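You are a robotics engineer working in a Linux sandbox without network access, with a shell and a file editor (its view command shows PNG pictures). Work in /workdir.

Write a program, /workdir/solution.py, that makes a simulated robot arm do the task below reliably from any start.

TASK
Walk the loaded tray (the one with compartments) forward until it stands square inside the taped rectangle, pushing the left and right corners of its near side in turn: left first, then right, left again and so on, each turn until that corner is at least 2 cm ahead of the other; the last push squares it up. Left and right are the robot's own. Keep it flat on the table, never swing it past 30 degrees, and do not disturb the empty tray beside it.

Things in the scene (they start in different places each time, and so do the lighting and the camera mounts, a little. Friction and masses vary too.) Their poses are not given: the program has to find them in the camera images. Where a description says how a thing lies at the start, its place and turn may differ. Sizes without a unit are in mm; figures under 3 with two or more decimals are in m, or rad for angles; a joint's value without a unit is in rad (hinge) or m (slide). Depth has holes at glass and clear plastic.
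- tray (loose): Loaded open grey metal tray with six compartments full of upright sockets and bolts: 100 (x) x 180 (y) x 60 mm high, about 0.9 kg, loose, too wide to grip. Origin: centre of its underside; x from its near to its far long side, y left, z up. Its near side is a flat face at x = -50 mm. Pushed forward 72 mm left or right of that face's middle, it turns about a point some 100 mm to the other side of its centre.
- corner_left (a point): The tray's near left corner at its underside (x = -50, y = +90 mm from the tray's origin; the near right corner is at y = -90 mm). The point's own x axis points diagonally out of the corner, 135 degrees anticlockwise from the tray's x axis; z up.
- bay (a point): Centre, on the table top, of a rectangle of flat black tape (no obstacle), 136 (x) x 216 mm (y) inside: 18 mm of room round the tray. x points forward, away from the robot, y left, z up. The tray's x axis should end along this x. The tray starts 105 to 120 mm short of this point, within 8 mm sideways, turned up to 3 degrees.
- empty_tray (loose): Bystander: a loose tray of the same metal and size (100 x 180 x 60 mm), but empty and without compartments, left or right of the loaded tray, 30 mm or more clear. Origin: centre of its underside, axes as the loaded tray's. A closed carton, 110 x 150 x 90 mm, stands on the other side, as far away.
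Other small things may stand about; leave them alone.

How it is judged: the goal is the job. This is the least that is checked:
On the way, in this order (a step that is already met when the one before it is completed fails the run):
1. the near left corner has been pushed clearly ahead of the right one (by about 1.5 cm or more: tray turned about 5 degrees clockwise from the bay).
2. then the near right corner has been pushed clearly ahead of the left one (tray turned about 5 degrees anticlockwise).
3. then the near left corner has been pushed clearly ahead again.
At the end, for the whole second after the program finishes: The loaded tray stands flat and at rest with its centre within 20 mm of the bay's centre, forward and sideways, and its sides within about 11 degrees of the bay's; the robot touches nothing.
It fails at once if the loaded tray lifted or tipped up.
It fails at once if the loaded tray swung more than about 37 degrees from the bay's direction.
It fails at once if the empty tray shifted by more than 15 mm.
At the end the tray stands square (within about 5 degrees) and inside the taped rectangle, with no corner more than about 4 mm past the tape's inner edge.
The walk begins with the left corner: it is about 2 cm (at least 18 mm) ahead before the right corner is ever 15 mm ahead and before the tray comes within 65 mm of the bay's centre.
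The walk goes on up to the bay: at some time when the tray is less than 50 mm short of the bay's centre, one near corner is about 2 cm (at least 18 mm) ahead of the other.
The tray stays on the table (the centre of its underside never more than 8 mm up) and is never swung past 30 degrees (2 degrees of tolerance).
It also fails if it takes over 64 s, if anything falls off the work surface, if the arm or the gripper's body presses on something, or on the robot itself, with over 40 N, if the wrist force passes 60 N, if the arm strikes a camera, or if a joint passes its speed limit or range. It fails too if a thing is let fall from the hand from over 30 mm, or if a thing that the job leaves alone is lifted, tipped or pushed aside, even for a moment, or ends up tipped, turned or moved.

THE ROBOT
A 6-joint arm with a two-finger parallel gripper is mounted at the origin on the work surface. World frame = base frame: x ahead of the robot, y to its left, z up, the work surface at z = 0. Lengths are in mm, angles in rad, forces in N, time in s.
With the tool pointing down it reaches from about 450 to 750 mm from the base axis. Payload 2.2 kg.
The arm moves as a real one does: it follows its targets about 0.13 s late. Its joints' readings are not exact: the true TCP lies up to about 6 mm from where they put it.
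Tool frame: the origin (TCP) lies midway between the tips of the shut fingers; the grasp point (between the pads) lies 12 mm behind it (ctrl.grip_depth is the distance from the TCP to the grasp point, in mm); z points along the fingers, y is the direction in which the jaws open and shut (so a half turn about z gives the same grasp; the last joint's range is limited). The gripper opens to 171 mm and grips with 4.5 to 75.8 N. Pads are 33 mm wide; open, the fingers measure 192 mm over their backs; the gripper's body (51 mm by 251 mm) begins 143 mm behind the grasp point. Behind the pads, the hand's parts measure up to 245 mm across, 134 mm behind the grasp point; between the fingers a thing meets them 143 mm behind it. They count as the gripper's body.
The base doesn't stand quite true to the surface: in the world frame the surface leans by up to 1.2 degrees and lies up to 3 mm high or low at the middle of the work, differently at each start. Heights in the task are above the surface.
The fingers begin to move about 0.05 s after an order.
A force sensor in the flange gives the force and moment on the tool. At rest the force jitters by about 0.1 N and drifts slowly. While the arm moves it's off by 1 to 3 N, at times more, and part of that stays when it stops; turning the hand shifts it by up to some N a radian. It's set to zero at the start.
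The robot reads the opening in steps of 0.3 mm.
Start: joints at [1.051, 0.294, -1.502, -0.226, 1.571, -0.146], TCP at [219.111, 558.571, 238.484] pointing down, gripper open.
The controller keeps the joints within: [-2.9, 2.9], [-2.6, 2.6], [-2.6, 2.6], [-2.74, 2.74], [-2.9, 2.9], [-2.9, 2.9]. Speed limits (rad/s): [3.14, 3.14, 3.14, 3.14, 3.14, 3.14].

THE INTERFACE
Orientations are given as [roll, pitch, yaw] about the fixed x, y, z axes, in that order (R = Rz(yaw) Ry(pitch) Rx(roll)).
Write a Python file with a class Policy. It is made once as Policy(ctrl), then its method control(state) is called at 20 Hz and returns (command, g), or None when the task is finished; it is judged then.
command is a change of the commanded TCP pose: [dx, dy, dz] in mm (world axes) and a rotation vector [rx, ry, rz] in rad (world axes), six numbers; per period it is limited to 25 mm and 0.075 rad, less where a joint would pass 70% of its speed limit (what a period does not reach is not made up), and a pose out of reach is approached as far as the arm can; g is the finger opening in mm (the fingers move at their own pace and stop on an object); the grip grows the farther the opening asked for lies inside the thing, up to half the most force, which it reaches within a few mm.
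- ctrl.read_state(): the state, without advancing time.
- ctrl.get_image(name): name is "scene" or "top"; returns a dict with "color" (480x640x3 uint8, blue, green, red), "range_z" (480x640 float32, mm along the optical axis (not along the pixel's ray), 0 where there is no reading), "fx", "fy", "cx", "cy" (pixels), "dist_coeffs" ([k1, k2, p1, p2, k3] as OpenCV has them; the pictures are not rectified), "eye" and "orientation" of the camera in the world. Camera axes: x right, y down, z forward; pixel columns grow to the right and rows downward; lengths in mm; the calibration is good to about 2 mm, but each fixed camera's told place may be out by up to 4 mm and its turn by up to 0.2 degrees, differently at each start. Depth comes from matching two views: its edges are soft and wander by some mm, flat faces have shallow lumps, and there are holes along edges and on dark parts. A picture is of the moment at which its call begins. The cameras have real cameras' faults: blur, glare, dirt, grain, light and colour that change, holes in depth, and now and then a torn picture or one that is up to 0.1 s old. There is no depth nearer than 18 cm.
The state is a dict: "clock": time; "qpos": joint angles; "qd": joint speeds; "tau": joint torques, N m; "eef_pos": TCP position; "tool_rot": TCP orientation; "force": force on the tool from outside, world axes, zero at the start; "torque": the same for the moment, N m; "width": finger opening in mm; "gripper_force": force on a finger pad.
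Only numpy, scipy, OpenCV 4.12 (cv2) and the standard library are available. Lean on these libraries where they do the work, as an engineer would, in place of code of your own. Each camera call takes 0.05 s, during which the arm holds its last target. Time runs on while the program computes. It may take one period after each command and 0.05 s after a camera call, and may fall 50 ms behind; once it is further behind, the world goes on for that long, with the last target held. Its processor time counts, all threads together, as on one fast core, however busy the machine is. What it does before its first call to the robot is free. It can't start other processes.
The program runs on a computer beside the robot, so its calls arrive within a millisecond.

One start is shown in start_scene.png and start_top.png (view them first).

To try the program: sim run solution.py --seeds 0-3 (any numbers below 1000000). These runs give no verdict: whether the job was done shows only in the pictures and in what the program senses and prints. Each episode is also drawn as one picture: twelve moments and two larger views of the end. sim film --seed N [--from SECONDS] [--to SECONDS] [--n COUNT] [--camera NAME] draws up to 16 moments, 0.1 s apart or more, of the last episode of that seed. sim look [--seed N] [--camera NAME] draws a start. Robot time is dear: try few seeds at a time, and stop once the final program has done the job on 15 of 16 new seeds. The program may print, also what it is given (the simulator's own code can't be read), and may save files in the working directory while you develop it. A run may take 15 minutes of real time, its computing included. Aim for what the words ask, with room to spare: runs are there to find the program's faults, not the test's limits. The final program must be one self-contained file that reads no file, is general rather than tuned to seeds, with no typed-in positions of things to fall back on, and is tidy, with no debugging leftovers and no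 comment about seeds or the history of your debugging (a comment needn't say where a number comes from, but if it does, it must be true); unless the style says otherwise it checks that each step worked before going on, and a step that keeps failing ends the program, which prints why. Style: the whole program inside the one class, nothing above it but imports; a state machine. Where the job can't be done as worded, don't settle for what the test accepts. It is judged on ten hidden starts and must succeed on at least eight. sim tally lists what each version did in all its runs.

View /workdir/start_scene.png

View /workdir/start_top.png

```bash
cd /workdir; ls -la; sim --help; sim run --help; sim film --help; sim look --help; nproc
```

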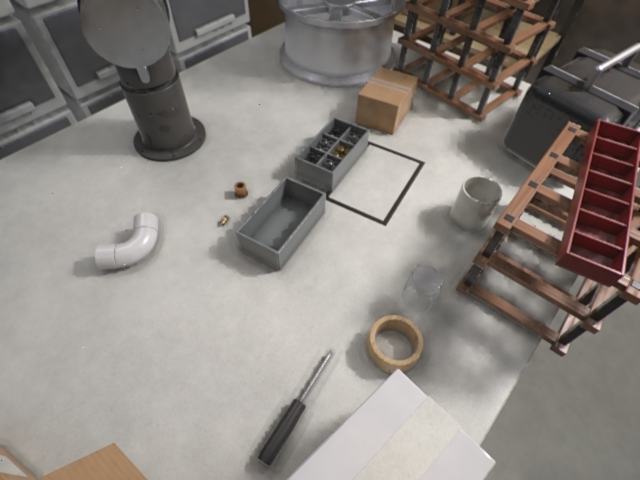

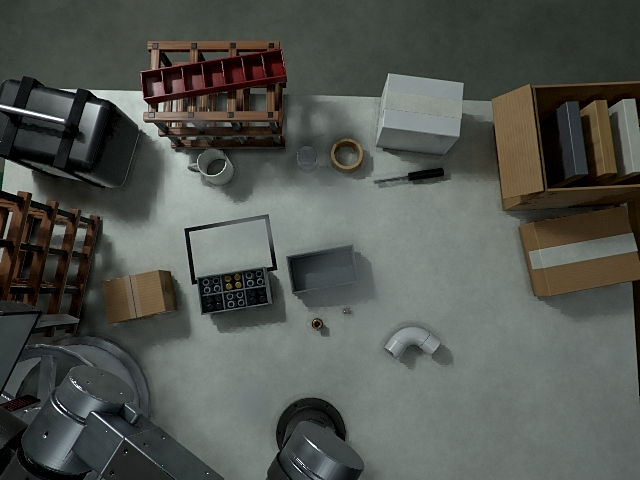

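```text
total 776
drwxr-xr-x  3 agent agent   4096 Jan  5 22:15 .
drwxr-xr-x 23 root  root    4096 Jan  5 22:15 ..
drwxr-xr-x  2 agent agent   4096 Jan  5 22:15 pics
-rw-r--r--  1 agent agent 350337 Jan  1  1970 start_scene.png
-rw-r--r--  1 agent agent 428489 Jan  1  1970 start_top.png
usage: sim [-h] {run,look,film,tally} ...

positional arguments:
  {run,look,film,tally}

options:
  -h, --help            show this help message and exit
usage: sim run [-h] [--seeds SEEDS] [--film] program

positional arguments:
  program

options:
  -h, --help     show this help message and exit
  --seeds SEEDS
  --film
usage: sim film [-h] [--seed SEED] [--from START] [--to STOP] [--n N]
                [--camera CAMERA]

options:
  -h, --help       show this help message and exit
  --seed SEED
  --from START
  --to STOP
  --n N
  --camera CAMERA
usage: sim look [-h] [--seed SEED] [--camera CAMERA]

options:
  -h, --help       show this help message and exit
  --seed SEED
  --camera CAMERA
4
```

```bash
cd /workdir; mkdir -p data; cat > cap.py <<'E'
import numpy as np, pickle, os, time
class Policy:
    def __init__(s, ctrl): s.c=ctrl
    def control(s, st):
        d={'st':st,'top':[s.c.get_image('top') for _ in range(3)],'scene':[s.c.get_image('scene') for _ in range(3)]}
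        n='data/c_%d.pkl'%int(abs(d['top'][0]['eye'][0])*1000)
        pickle.dump(d,open(n,'wb'))
        print(n,st,[a for a in dir(s.c) if a[0]!='_'])
        for k in('top','scene'): print({a:b for a,b in d[k][0].items() if a not in('color','range_z')})
        return None
E
sim run cap.py --seeds 0-7; ls data pics
```

```text
seed 0: ran (1.6 s)
  peaks (forces smoothed over 0.04 s; joint_speed as a share of its limit): {'wrist_N': 0.1, 'joint_speed': 0.0}
  printed:
    data/c_370734.pkl {'clock': 0.0, 'qpos': array([ 1.05065521,  0.29433633, -1.50240252, -0.220336  ,  1.57092836,
           -0.14630595]), 'qd': array([-0.00105525, -0.00111035, -0.00272543, -0.00171627, -0.0049464 ,
           -0.00027113]), 'tau': array([-1.30531482e-01, -4.64573264e+01,  3.03714800e+01, -6.33708628e+00,
           -4.18324250e-02,  1.98609944e-03]), 'eef_pos': array([218.2156724 , 557.03607275, 237.20038945]), 'tool_rot': array([-3.14064468,  0.00552738,  1.19696341]), 'force': array([0., 0., 0.]), 'torque': array([-6.67417568e-05, -9.39077840e-04,  5.68057952e-04]), 'gripper_force': 0.0, 'width': 171.54299999999998} ['MotionError', 'get_image', 'grip_depth', 'read_state']
    {'fx': 431.4, 'fy': 430.9333333333333, 'cx': 329.1466666666667, 'cy': 240.1, 'dist_coeffs': array([-5.457e-02,  6.415e-02,  2.800e-04, -1.000e-05, -2.073e-02]), 'eye': array([ 370.73417563,  -45.63427436, 1168.74345058]), 'orientation': array([-3.00835494,  0.00901258, -1.57670574])}
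    {'fx': 393.66, 'fy': 392.64, 'cx': 311.07, 'cy': 241.75, 'dist_coeffs': array([-0.05142,  0.05377, -0.00019,  0.00067, -0.01749]), 'eye': array([ 827.36615716, -389.42538112,  675.57135847]), 'orientation': array([-2.49770665, -0.007836  ,  0.72153461])}
seed 1: ran (1.6 s)
  peaks (forces smoothed over 0.04 s; joint_speed as a share of its limit): {'wrist_N': 0.09, 'joint_speed': 0.0}
  printed:
    data/c_375014.pkl {'clock': 0.0, 'qpos': array([ 1.05088641,  0.29433805, -1.50240798, -0.22029654,  1.5709813 ,
           -0.14629868]), 'qd': array([-0.00363599,  0.00066826, -0.00226962, -0.00051958,  0.00212789,
            0.00298913]), 'tau': array([-6.65739816e-01, -4.57070463e+01,  3.05062801e+01, -6.38274924e+00,
           -6.70951605e-02,  4.62846710e-03]), 'eef_pos': array([218.06493104, 557.08200612, 237.1879355 ]), 'tool_rot': array([-3.14058555,  0.0055658 ,  1.19718737]), 'force': array([0., 0., 0.]), 'torque': array([0.01088445, 0.00725588, 0.00410138]), 'gripper_force': 0.0, 'width': 171.54299999999998} ['MotionError', 'get_image', 'grip_depth', 'read_state']
    {'fx': 431.4, 'fy': 430.9333333333333, 'cx': 329.1466666666667, 'cy': 240.1, 'dist_coeffs': array([-5.457e-02,  6.415e-02,  2.800e-04, -1.000e-05, -2.073e-02]), 'eye': array([ 375.01475326,  -21.50069352, 1191.19130783]), 'orientation': array([-3.01564490e+00,  8.08872138e-04, -1.59088911e+00])}
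    {'fx': 393.66, 'fy': 392.64, 'cx': 311.07, 'cy': 241.75, 'dist_coeffs': array([-0.05142,  0.05377, -0.00019,  0.00067, -0.01749]), 'eye': array([ 839.61166011, -403.18255612,  635.57021946]), 'orientation': array([-2.44416573,  0.00771653,  0.69019361])}
seed 2: ran (1.6 s)
  peaks (forces smoothed over 0.04 s; joint_speed as a share of its limit): {'wrist_N': 0.11, 'joint_speed': 0.0}
  printed:
    data/c_360782.pkl {'clock': 0.0, 'qpos': array([ 1.05062213,  0.29433946, -1.5024041 , -0.22034625,  1.57090559,
           -0.14629584]), 'qd': array([-0.00400976, -0.00207943,  0.00339465,  0.00095052,  0.00047364,
           -0.00267953]), 'tau': array([ 3.41378183e-02, -4.66403847e+01,  3.03389687e+01, -6.32623617e+00,
           -3.44787549e-02, -3.52244740e-03]), 'eef_pos': array([218.24157325, 557.02734596, 237.20000828]), 'tool_rot': array([-3.14066807,  0.00552522,  1.19692021]), 'force': array([0., 0., 0.]), 'torque': array([-0.00016709,  0.00158127,  0.00119243]), 'gripper_force': 0.0, 'width': 171.54299999999998} ['MotionError', 'get_image', 'grip_depth', 'read_state']
    {'fx': 431.4, 'fy': 430.9333333333333, 'cx': 329.1466666666667, 'cy': 240.1, 'dist_coeffs': array([-5.457e-02,  6.415e-02,  2.800e-04, -1.000e-05, -2.073e-02]), 'eye': array([ 360.78252194,  -21.42565497, 1190.92479795]), 'orientation': array([-3.00113147, -0.01358045, -1.55603975])}
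    {'fx': 393.66, 'fy': 392.64, 'cx': 311.07, 'cy': 241.75, 'dist_coeffs': array([-0.05142,  0.05377, -0.00019,  0.00067, -0.01749]), 'eye': array([ 844.73896923, -386.53028599,  660.37362595]), 'orientation': array([-2.50131923,  0.00275052,  0.73687691])}
seed 3: ran (1.6 s)
  peaks (forces smoothed over 0.04 s; joint_speed as a share of its limit): {'wrist_N': 0.14, 'joint_speed': 0.0}
  printed:
    data/c_354604.pkl {'clock': 0.0, 'qpos': array([ 1.05040164,  0.29434055, -1.5124218 , -0.22041353,  1.57073606,
           -0.14629885]), 'qd': array([-0.00397748,  0.00177516,  0.00068448,  0.00209087, -0.00216028,
           -0.00199771]), 'tau': array([ 9.01947304e-01, -4.66561317e+01,  2.78303778e+01, -6.24842202e+00,
            1.70822492e-02, -6.84047363e-04]), 'eef_pos': array([216.50085651, 553.61920198, 232.21905656]), 'tool_rot': array([-3.13938489,  0.01539513,  1.19671796]), 'force': array([0., 0., 0.]), 'torque': array([-0.00856872,  0.0013421 ,  0.00653215]), 'gripper_force': 0.0, 'width': 171.54299999999998} ['MotionError', 'get_image', 'grip_depth', 'read_state']
    {'fx': 431.4, 'fy': 430.9333333333333, 'cx': 329.1466666666667, 'cy': 240.1, 'dist_coeffs': array([-5.457e-02,  6.415e-02,  2.800e-04, -1.000e-05, -2.073e-02]), 'eye': array([ 354.60462771,  -28.67062708, 1187.9023066 ]), 'orientation': array([-3.01378352,  0.01402159, -1.54734179])}
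    {'fx': 393.66, 'fy': 392.64, 'cx': 311.07, 'cy': 241.75, 'dist_coeffs': array([-0.05142,  0.05377, -0.00019,  0.00067, -0.01749]), 'eye': array([ 832.4166766 , -397.06611163,  667.83210608]), 'orientation': array([-2.50663174, -0.01485072,  0.72831527])}
seed 4: ran (1.6 s)
  peaks (forces smoothed over 0.04 s; joint_speed as a share of its limit): {'wrist_N': 0.09, 'joint_speed': 0.0}
  printed:
    data/c_370000.pkl {'clock': 0.0, 'qpos': array([ 1.05075329,  0.29433823, -1.50240656, -0.22029365,  1.57096884,
           -0.1463004 ]), 'qd': array([-0.00343432,  0.00084156, -0.0001496 , -0.00142577, -0.00364128,
            0.00093425]), 'tau': array([-5.47666378e-01, -4.57291949e+01,  3.05013155e+01, -6.38019575e+00,
           -5.72680615e-02, -2.65636912e-03]), 'eef_pos': array([218.1423283, 557.050666 , 237.187901 ]), 'tool_rot': array([-3.14059762,  0.00556925,  1.19705597]), 'force': array([0., 0., 0.]), 'torque': array([ 0.00152003, -0.00284295,  0.01330362]), 'gripper_force': 0.0, 'width': 171.54299999999998} ['MotionError', 'get_image', 'grip_depth', 'read_state']
    {'fx': 431.4, 'fy': 430.9333333333333, 'cx': 329.1466666666667, 'cy': 240.1, 'dist_coeffs': array([-5.457e-02,  6.415e-02,  2.800e-04, -1.000e-05, -2.073e-02]), 'eye': array([ 370.00081325,  -31.39826305, 1197.90530885]), 'orientation': array([-3.00826906,  0.01036288, -1.55769156])}
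    {'fx': 393.66, 'fy': 392.64, 'cx': 311.07, 'cy': 241.75, 'dist_coeffs': array([-0.05142,  0.05377, -0.00019,  0.00067, -0.01749]), 'eye': array([ 851.24368216, -365.19445035,  664.12437006]), 'orientation': array([-2.46401841,  0.01849196,  0.74861282])}
seed 5: ran (1.6 s)
  peaks (forces smoothed over 0.04 s; joint_speed as a share of its limit): {'wrist_N': 0.1, 'joint_speed': 0.0}
  printed:
    data/c_364650.pkl {'clock': 0.0, 'qpos': array([ 1.05067133,  0.29433627, -1.50240621, -0.22035296,  1.57095287,
           -0.14630383]), 'qd': array([-2.04077543e-03,  4.01142930e-03, -6.05897028e-04, -3.10844504e-03,
           -7.86885852e-04, -8.48527663e-05]), 'tau': array([-1.85554123e-01, -4.66893573e+01,  3.03261250e+01, -6.31951631e+00,
           -5.62555525e-02,  2.35925442e-03]), 'eef_pos': array([218.20192437, 557.04692637, 237.20232031]), 'tool_rot': array([-3.14062238,  0.00551062,  1.1969774 ]), 'force': array([0., 0., 0.]), 'torque': array([-0.01280328, -0.00450305, -0.0010923 ]), 'gripper_force': 0.0, 'width': 171.54299999999998} ['MotionError', 'get_image', 'grip_depth', 'read_state']
    {'fx': 431.4, 'fy': 430.9333333333333, 'cx': 329.1466666666667, 'cy': 240.1, 'dist_coeffs': array([-5.457e-02,  6.415e-02,  2.800e-04, -1.000e-05, -2.073e-02]), 'eye': array([ 364.65005908,  -30.58485248, 1179.43259219]), 'orientation': array([-3.01330935e+00,  1.69061621e-04, -1.58557780e+00])}
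    {'fx': 393.66, 'fy': 392.64, 'cx': 311.07, 'cy': 241.75, 'dist_coeffs': array([-0.05142,  0.05377, -0.00019,  0.00067, -0.01749]), 'eye': array([ 832.74396527, -406.69179921,  656.26860055]), 'orientation': array([-2.47595142, -0.02280186,  0.70209011])}
seed 6: ran (1.6 s)
  peaks (forces smoothed over 0.04 s; joint_speed as a share of its limit): {'wrist_N': 0.09, 'joint_speed': 0.0}
  printed:
    data/c_409132.pkl {'clock': 0.0, 'qpos': array([ 1.0507917 ,  0.29433478, -1.50240759, -0.22030777,  1.57101008,
           -0.14629688]), 'qd': array([-0.00500167,  0.00335319,  0.00101164, -0.00246034, -0.00269402,
            0.00123655]), 'tau': array([-7.40909984e-01, -4.59237316e+01,  3.04680611e+01, -6.36334481e+00,
           -6.59335207e-02,  2.26361774e-03]), 'eef_pos': array([218.11174867, 557.06935933, 237.19254468]), 'tool_rot': array([-3.14055925,  0.00554688,  1.19709084]), 'force': array([0., 0., 0.]), 'torque': array([ 0.00158359, -0.00856816,  0.00590806]), 'gripper_force': 0.0, 'width': 171.54299999999998} ['MotionError', 'get_image', 'grip_depth', 'read_state']
    {'fx': 431.4, 'fy': 430.9333333333333, 'cx': 329.1466666666667, 'cy': 240.1, 'dist_coeffs': array([-5.457e-02,  6.415e-02,  2.800e-04, -1.000e-05, -2.073e-02]), 'eye': array([ 409.13213508,  -40.92360078, 1185.14005919]), 'orientation': array([-3.03922626e+00,  1.61439262e-03, -1.55889399e+00])}
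    {'fx': 393.66, 'fy': 392.64, 'cx': 311.07, 'cy': 241.75, 'dist_coeffs': array([-0.05142,  0.05377, -0.00019,  0.00067, -0.01749]), 'eye': array([ 837.85123376, -391.69206939,  666.46481073]), 'orientation': array([-2.47219433,  0.00635758,  0.69997481])}
seed 7: ran (1.6 s)
  peaks (forces smoothed over 0.04 s; joint_speed as a share of its limit): {'wrist_N': 0.12, 'joint_speed': 0.0}
  printed:
    data/c_341614.pkl {'clock': 0.0, 'qpos': array([ 1.05056472,  0.29434098, -1.5124147 , -0.22042581,  1.57084955,
           -0.14630209]), 'qd': array([-3.90327513e-03,  8.17950444e-05,  7.15409220e-04,  6.04697761e-04,
            2.00611864e-03, -2.41235546e-03]), 'tau': array([ 3.48374195e-01, -4.68033417e+01,  2.78040603e+01, -6.23316142e+00,
           -3.24453744e-02, -6.81945633e-03]), 'eef_pos': array([216.38261208, 553.67819379, 232.22500247]), 'tool_rot': array([-3.13927532,  0.01535983,  1.19688419]), 'force': array([0., 0., 0.]), 'torque': array([ 0.01009693, -0.00351936, -0.00932253]), 'gripper_force': 0.0, 'width': 171.54299999999998} ['MotionError', 'get_image', 'grip_depth', 'read_state']
    {'fx': 431.4, 'fy': 430.9333333333333, 'cx': 329.1466666666667, 'cy': 240.1, 'dist_coeffs': array([-5.457e-02,  6.415e-02,  2.800e-04, -1.000e-05, -2.073e-02]), 'eye': array([ 341.61451086,  -50.21370187, 1171.89613262]), 'orientation': array([-2.98703966,  0.028632  , -1.54186194])}
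    {'fx': 393.66, 'fy': 392.64, 'cx': 311.07, 'cy': 241.75, 'dist_coeffs': array([-0.05142,  0.05377, -0.00019,  0.00067, -0.01749]), 'eye': array([ 815.91513717, -411.08963209,  637.30236602]), 'orientation': array([-2.47809552e+00,  1.45068214e-03,  6.66334089e-01])}
8 run
data:
c_341614.pkl
c_354604.pkl
c_360782.pkl
c_364650.pkl
c_370000.pkl
c_370734.pkl
c_375014.pkl
c_409132.pkl

pics:
```

```bash
cd /workdir; i=0; for n in 370734 375014 360782 354604 370000 364650 409132 341614; do mv data/c_$n.pkl data/s$i.pkl; i=$((i+1)); done
cat > v.py <<'E'
import numpy as np,pickle,cv2
from scipy.spatial.transform import Rotation as R
def cloud(im):
    K=np.array([[im['fx'],0,im['cx']],[0,im['fy'],im['cy']],[0,0,1]])
    u,v=np.meshgrid(np.arange(640.),np.arange(480.))
    n=cv2.undistortPoints(np.stack([u,v],-1).reshape(-1,1,2),K,im['dist_coeffs']).reshape(480,640,2)
    r=np.dstack([n,np.ones((480,640))])@R.from_euler('xyz',im['orientation']).as_matrix().T
    return r*im['range_z'][...,None]+im['eye']
if __name__=='__main__':
  for cam,box in(('top',(160,380,130,490)),('scene',(70,290,170,530))):
    rows=[]
    for i in range(8):
        d=pickle.load(open(f'data/s{i}.pkl','rb'));im=d[cam][0];P=cloud(im)
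        h=cv2.applyColorMap(np.clip((P[...,2]+15)*2.5,0,255).astype(np.uint8),cv2.COLORMAP_TURBO);h[im['range_z']==0]=0
        a,b,c,e=box
        rows.append(cv2.resize(np.hstack([im['color'][a:b,c:e],h[a:b,c:e]]),None,fx=1.4,fy=1.4))
    cv2.imwrite(f'{cam}.png',np.vstack([np.hstack(rows[i:i+2]) for i in range(0,8,2)]))
E
python3 v.py
```

View /workdir/top.png

View /workdir/scene.png

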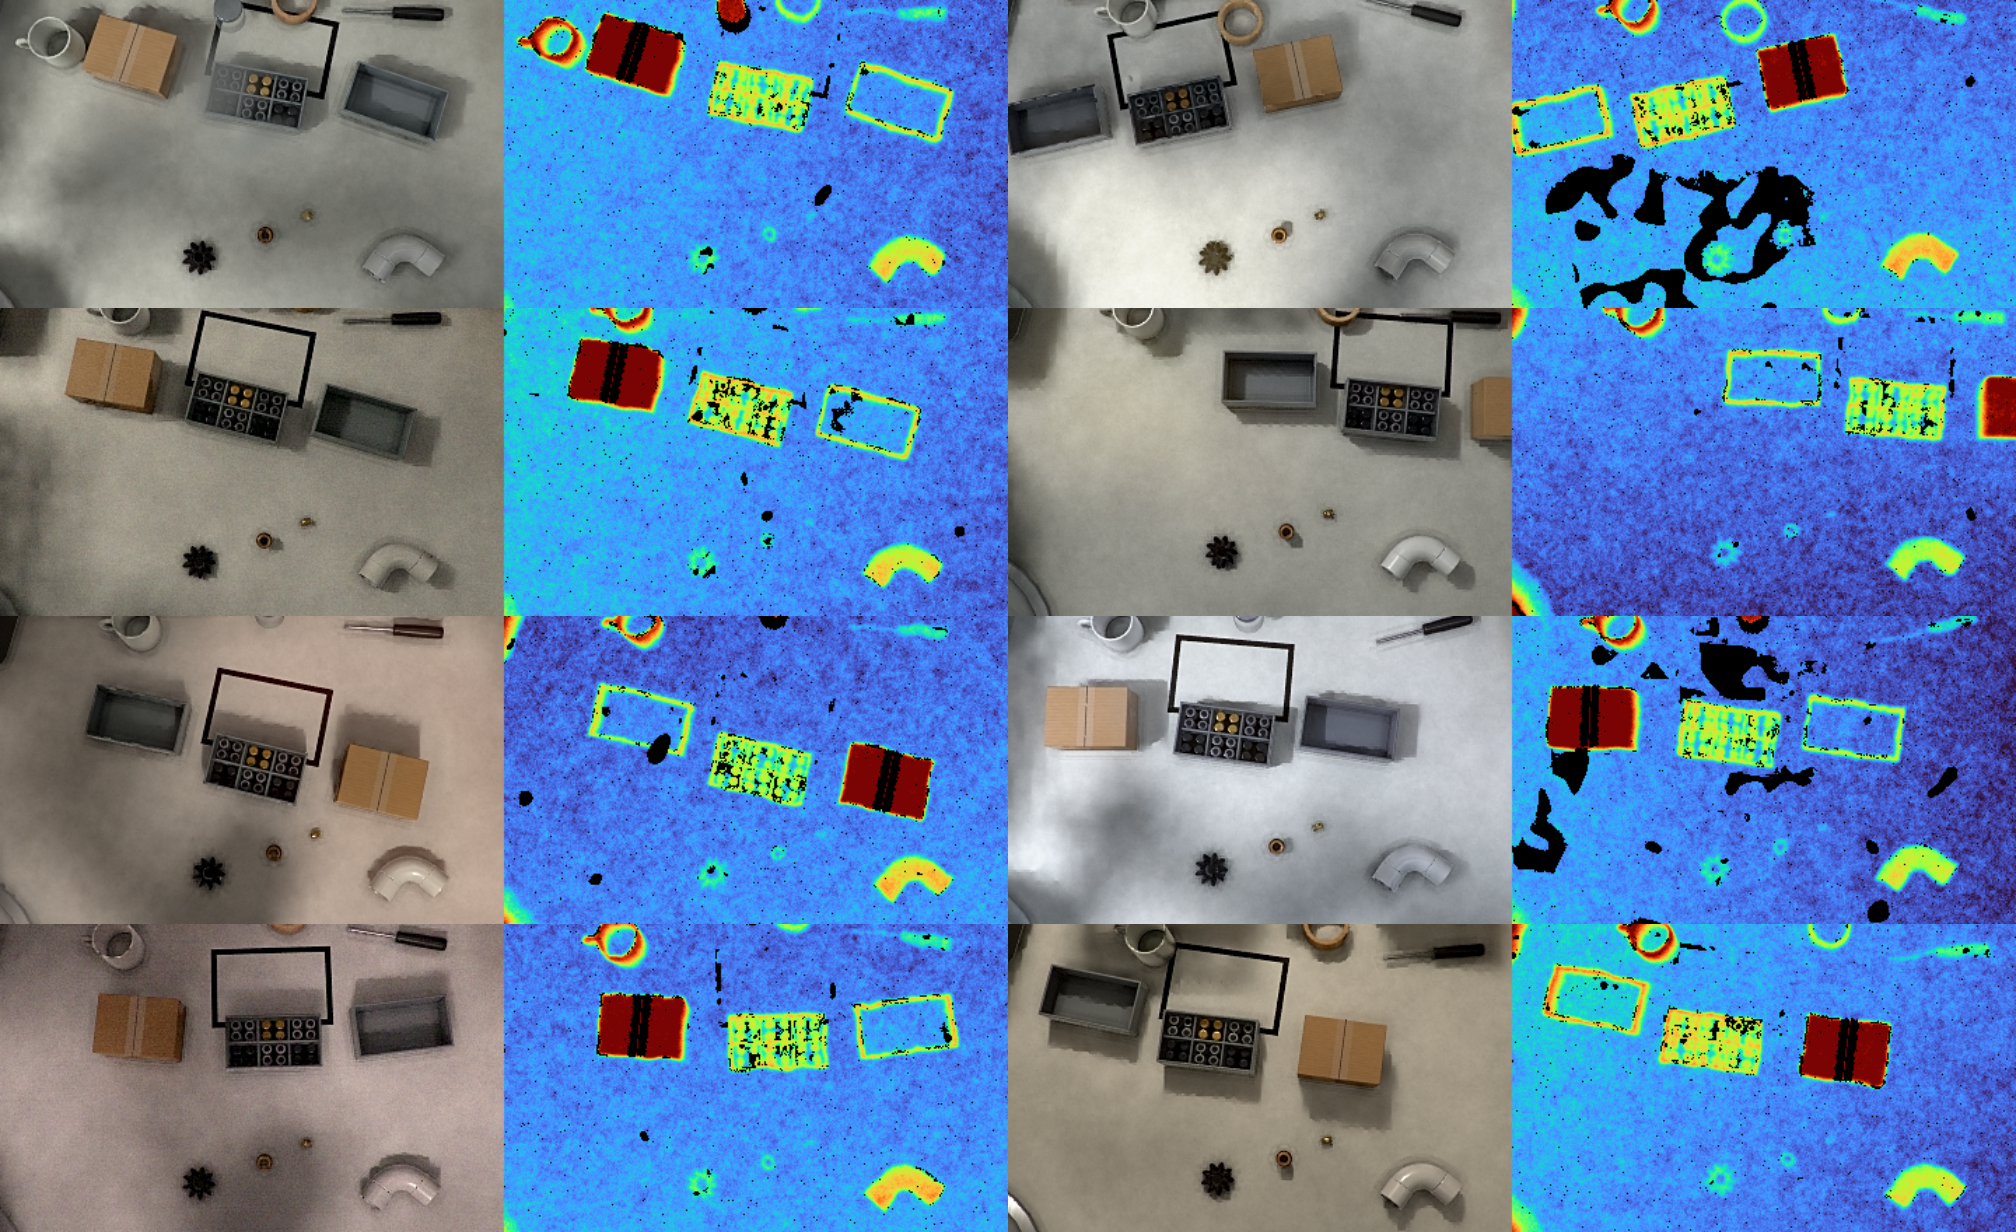

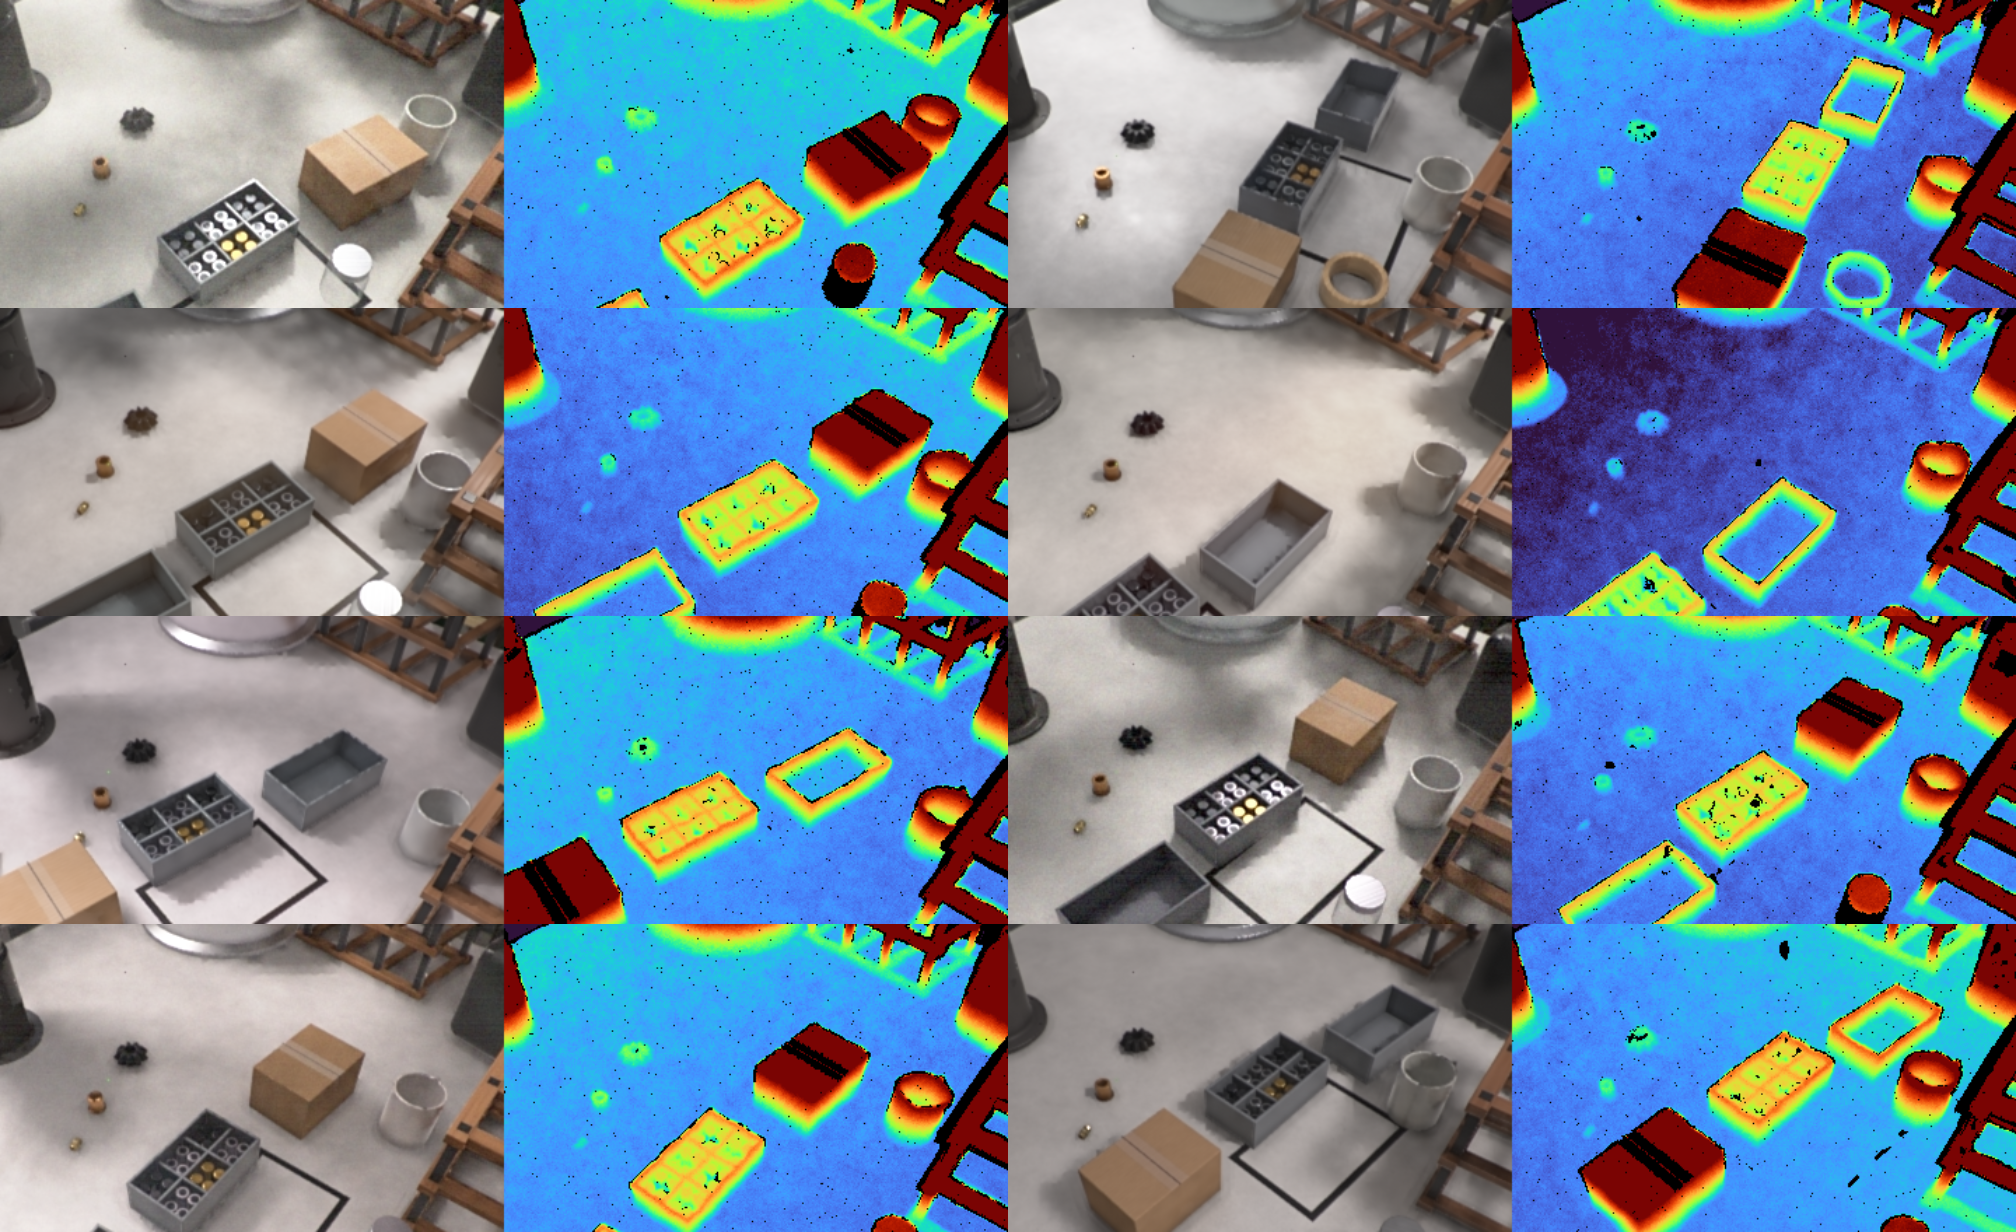

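```bash
cd /workdir; cat > v2.py <<'E'
from v import *
def plane(P,ok):
    m=ok&(P[...,0]>250)&(P[...,0]<800)&(abs(P[...,1])<400)&(abs(P[...,2])<25);Q=P[m]
    A=np.c_[Q[:,:2],np.ones(len(Q))];k=np.ones(len(Q),bool)
    for t in(10,6,4,4): c=np.linalg.lstsq(A[k],Q[k,2],rcond=None)[0];k=abs(A@c-Q[:,2])<t
    return c
T=[]
for i in range(8):
    d=pickle.load(open(f'data/s{i}.pkl','rb'));t=[]
    for cam in('top','scene'):
        im=d[cam][0];P=cloud(im);ok=im['range_z']>0;c=plane(P,ok);print(i,cam,np.degrees(c[:2]).round(2),(c@[550,0,1]).round(1))
        h=P[...,2]-P[...,:2]@c[:2]-c[2]
        if cam=='top':
            X,Y=np.meshgrid(np.arange(800,300,-1.),np.arange(250,-400,-1.),indexing='ij');W=np.dstack([X,Y,X*c[0]+Y*c[1]+c[2]])
            K=np.array([[im['fx'],0,im['cx']],[0,im['fy'],im['cy']],[0,0,1]])
            uv=cv2.projectPoints((W.reshape(-1,3)-im['eye'])@R.from_euler('xyz',im['orientation']).as_matrix(),np.zeros(3),np.zeros(3),K,im['dist_coeffs'])[0].reshape(500,650,2).astype('f')
            o=cv2.remap(im['color'],uv,None,cv2.INTER_LINEAR)
            if i==0: H=cv2.applyColorMap(np.clip(h*255/400,0,255).astype('u1'),cv2.COLORMAP_TURBO);H0=np.hstack([im['color'],H])
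        else:
            if i==0: H=cv2.applyColorMap(np.clip(h*255/400,0,255).astype('u1'),cv2.COLORMAP_TURBO);cv2.imwrite('h.png',np.vstack([H0,np.hstack([im['color'],H])]))
            m=ok&(h>8)&(h<110);Q=P[m];r=(800-Q[:,0]).round().astype(int);q=(250-Q[:,1]).round().astype(int);k=(r>=0)&(r<500)&(q>=0)&(q<650)
            o[r[k],q[k]]=cv2.applyColorMap(np.clip(h[m][k]*255/70,0,255).astype('u1'),cv2.COLORMAP_TURBO)[:,0]
    T.append(o)
T.append(T[0]*0)
cv2.imwrite('o.png',np.vstack([np.hstack(T[i:i+3]) for i in(0,3,6)]))
E
python3 v2.py
```

View /workdir/o.png

View /workdir/h.png

```text
0 top [0.06 0.7 ] 3.1
0 scene [-0.24  0.79] 6.7
1 top [-0.95  0.21] 2.1
1 scene [-0.94  0.07] -2.5
2 top [0.44 0.76] 5.8
2 scene [0.22 1.02] 0.5
3 top [1.13 0.17] 0.6
3 scene [1.2  0.28] -4.5
4 top [-0.72 -0.18] -0.8
4 scene [-0.8  -0.13] 4.3
5 top [-0.02  1.01] -1.0
5 scene [-0.16  0.92] -0.8
6 top [-0.73  0.  ] 1.5
6 scene [-0.75  0.16] 3.3
7 top [0.7  0.92] 4.2
7 scene [0.41 0.98] 4.5
```

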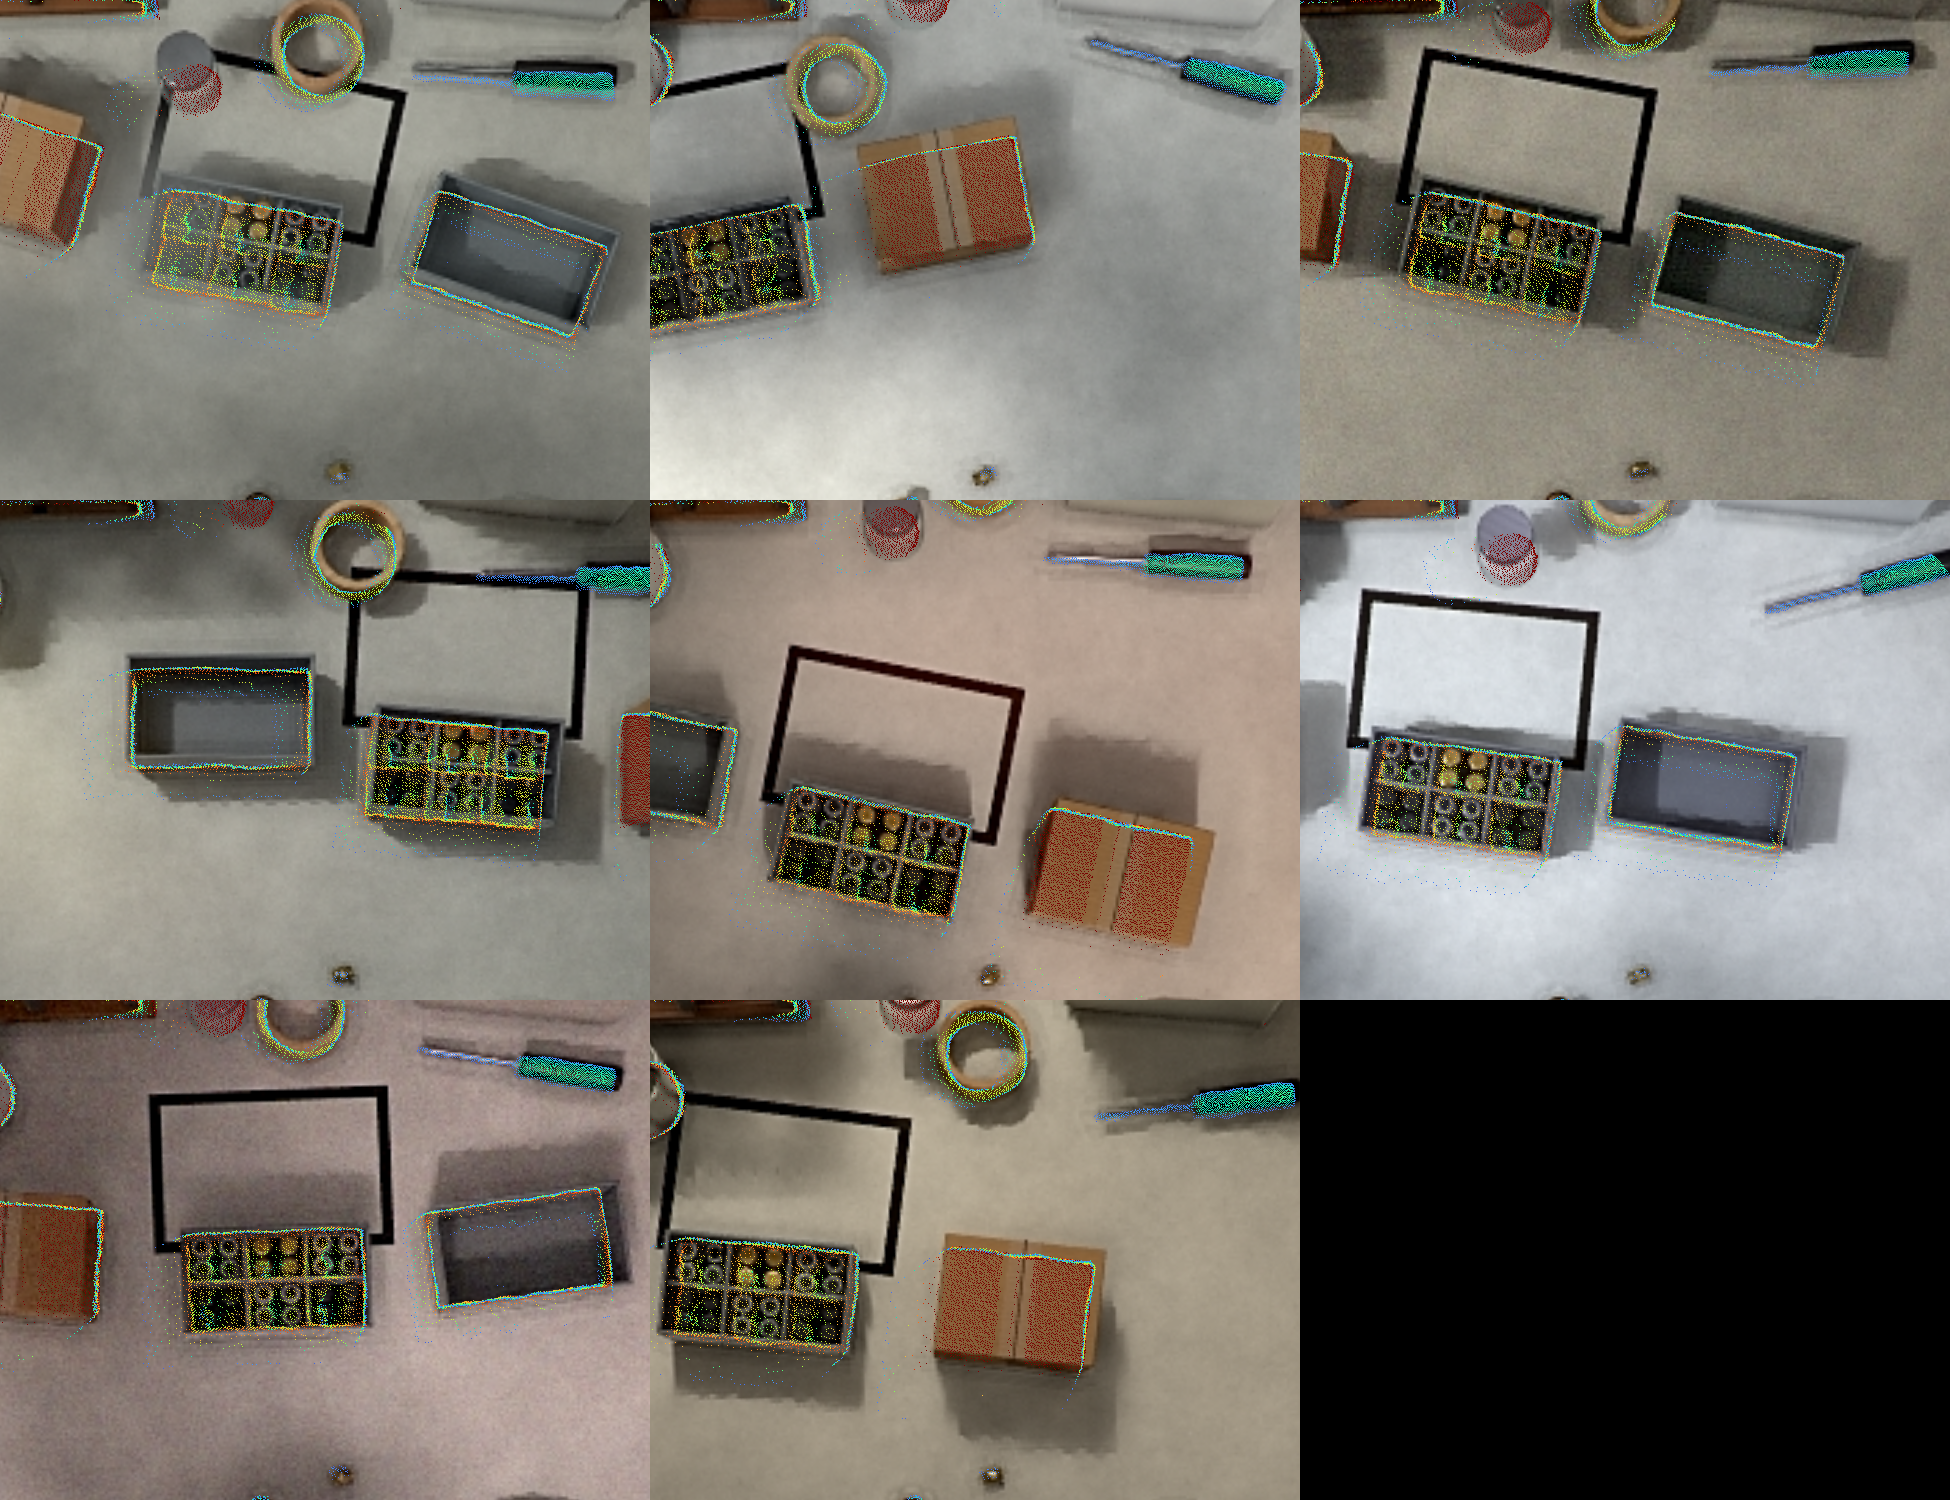

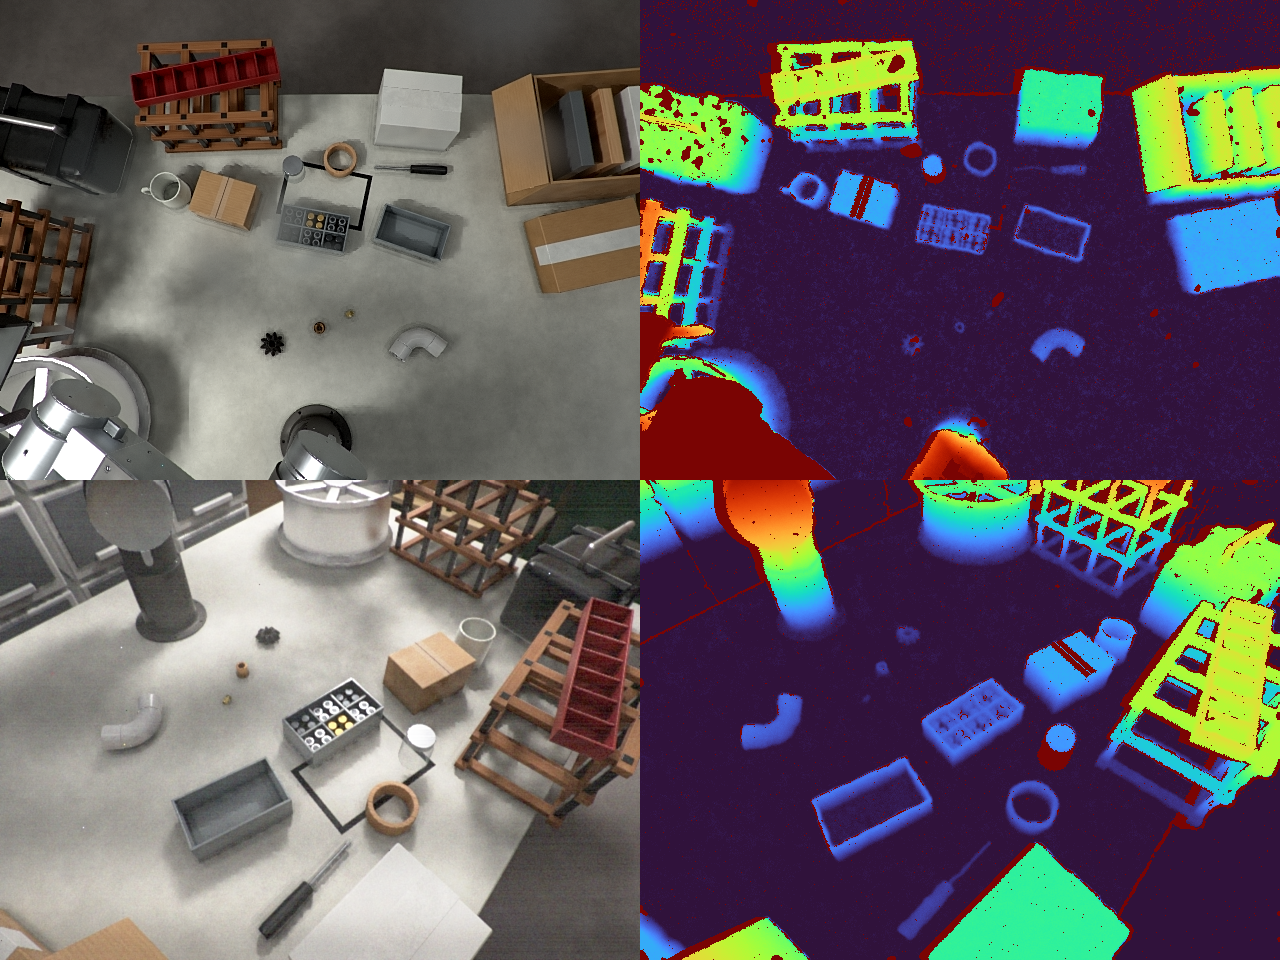

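```bash
cd /workdir; sim run cap.py --seeds 8-27 > cap.log; i=8; for n in $(grep -o 'data/c_[0-9]*.pkl' cap.log); do mv $n data/s$i.pkl; i=$((i+1)); done; grep '^seed' cap.log | tr '\n' ' '
cat > v3.py <<'E'
from v import *
T=[]
for i in range(8,28):
    d=pickle.load(open(f'data/s{i}.pkl','rb'));im=d['top'][0];o=im['color'].copy()
    o[np.all([x['range_z']==0 for x in d['top']],0),2]=255
    o=cv2.resize(o[120:330,180:450],None,fx=1.8,fy=1.8);cv2.putText(o,str(i),(5,370),0,1,(0,255,255),2);T.append(o)
cv2.imwrite('o.png',np.vstack([np.hstack(T[i:i+4]) for i in range(0,20,4)]))
E
python3 v3.py
```

View /workdir/o.png

```text
seed 8: ran (1.6 s) seed 9: ran (1.6 s) seed 10: ran (1.6 s) seed 11: ran (1.6 s) seed 12: ran (1.6 s) seed 13: ran (1.6 s) seed 14: ran (1.6 s) seed 15: ran (1.6 s) seed 16: ran (1.6 s) seed 17: ran (1.6 s) seed 18: ran (1.6 s) seed 19: ran (1.6 s) seed 20: ran (1.6 s) seed 21: ran (1.6 s) seed 22: ran (1.6 s) seed 23: ran (1.6 s) seed 24: ran (1.6 s) seed 25: ran (1.6 s) seed 26: ran (1.6 s) seed 27: ran (1.6 s)
```

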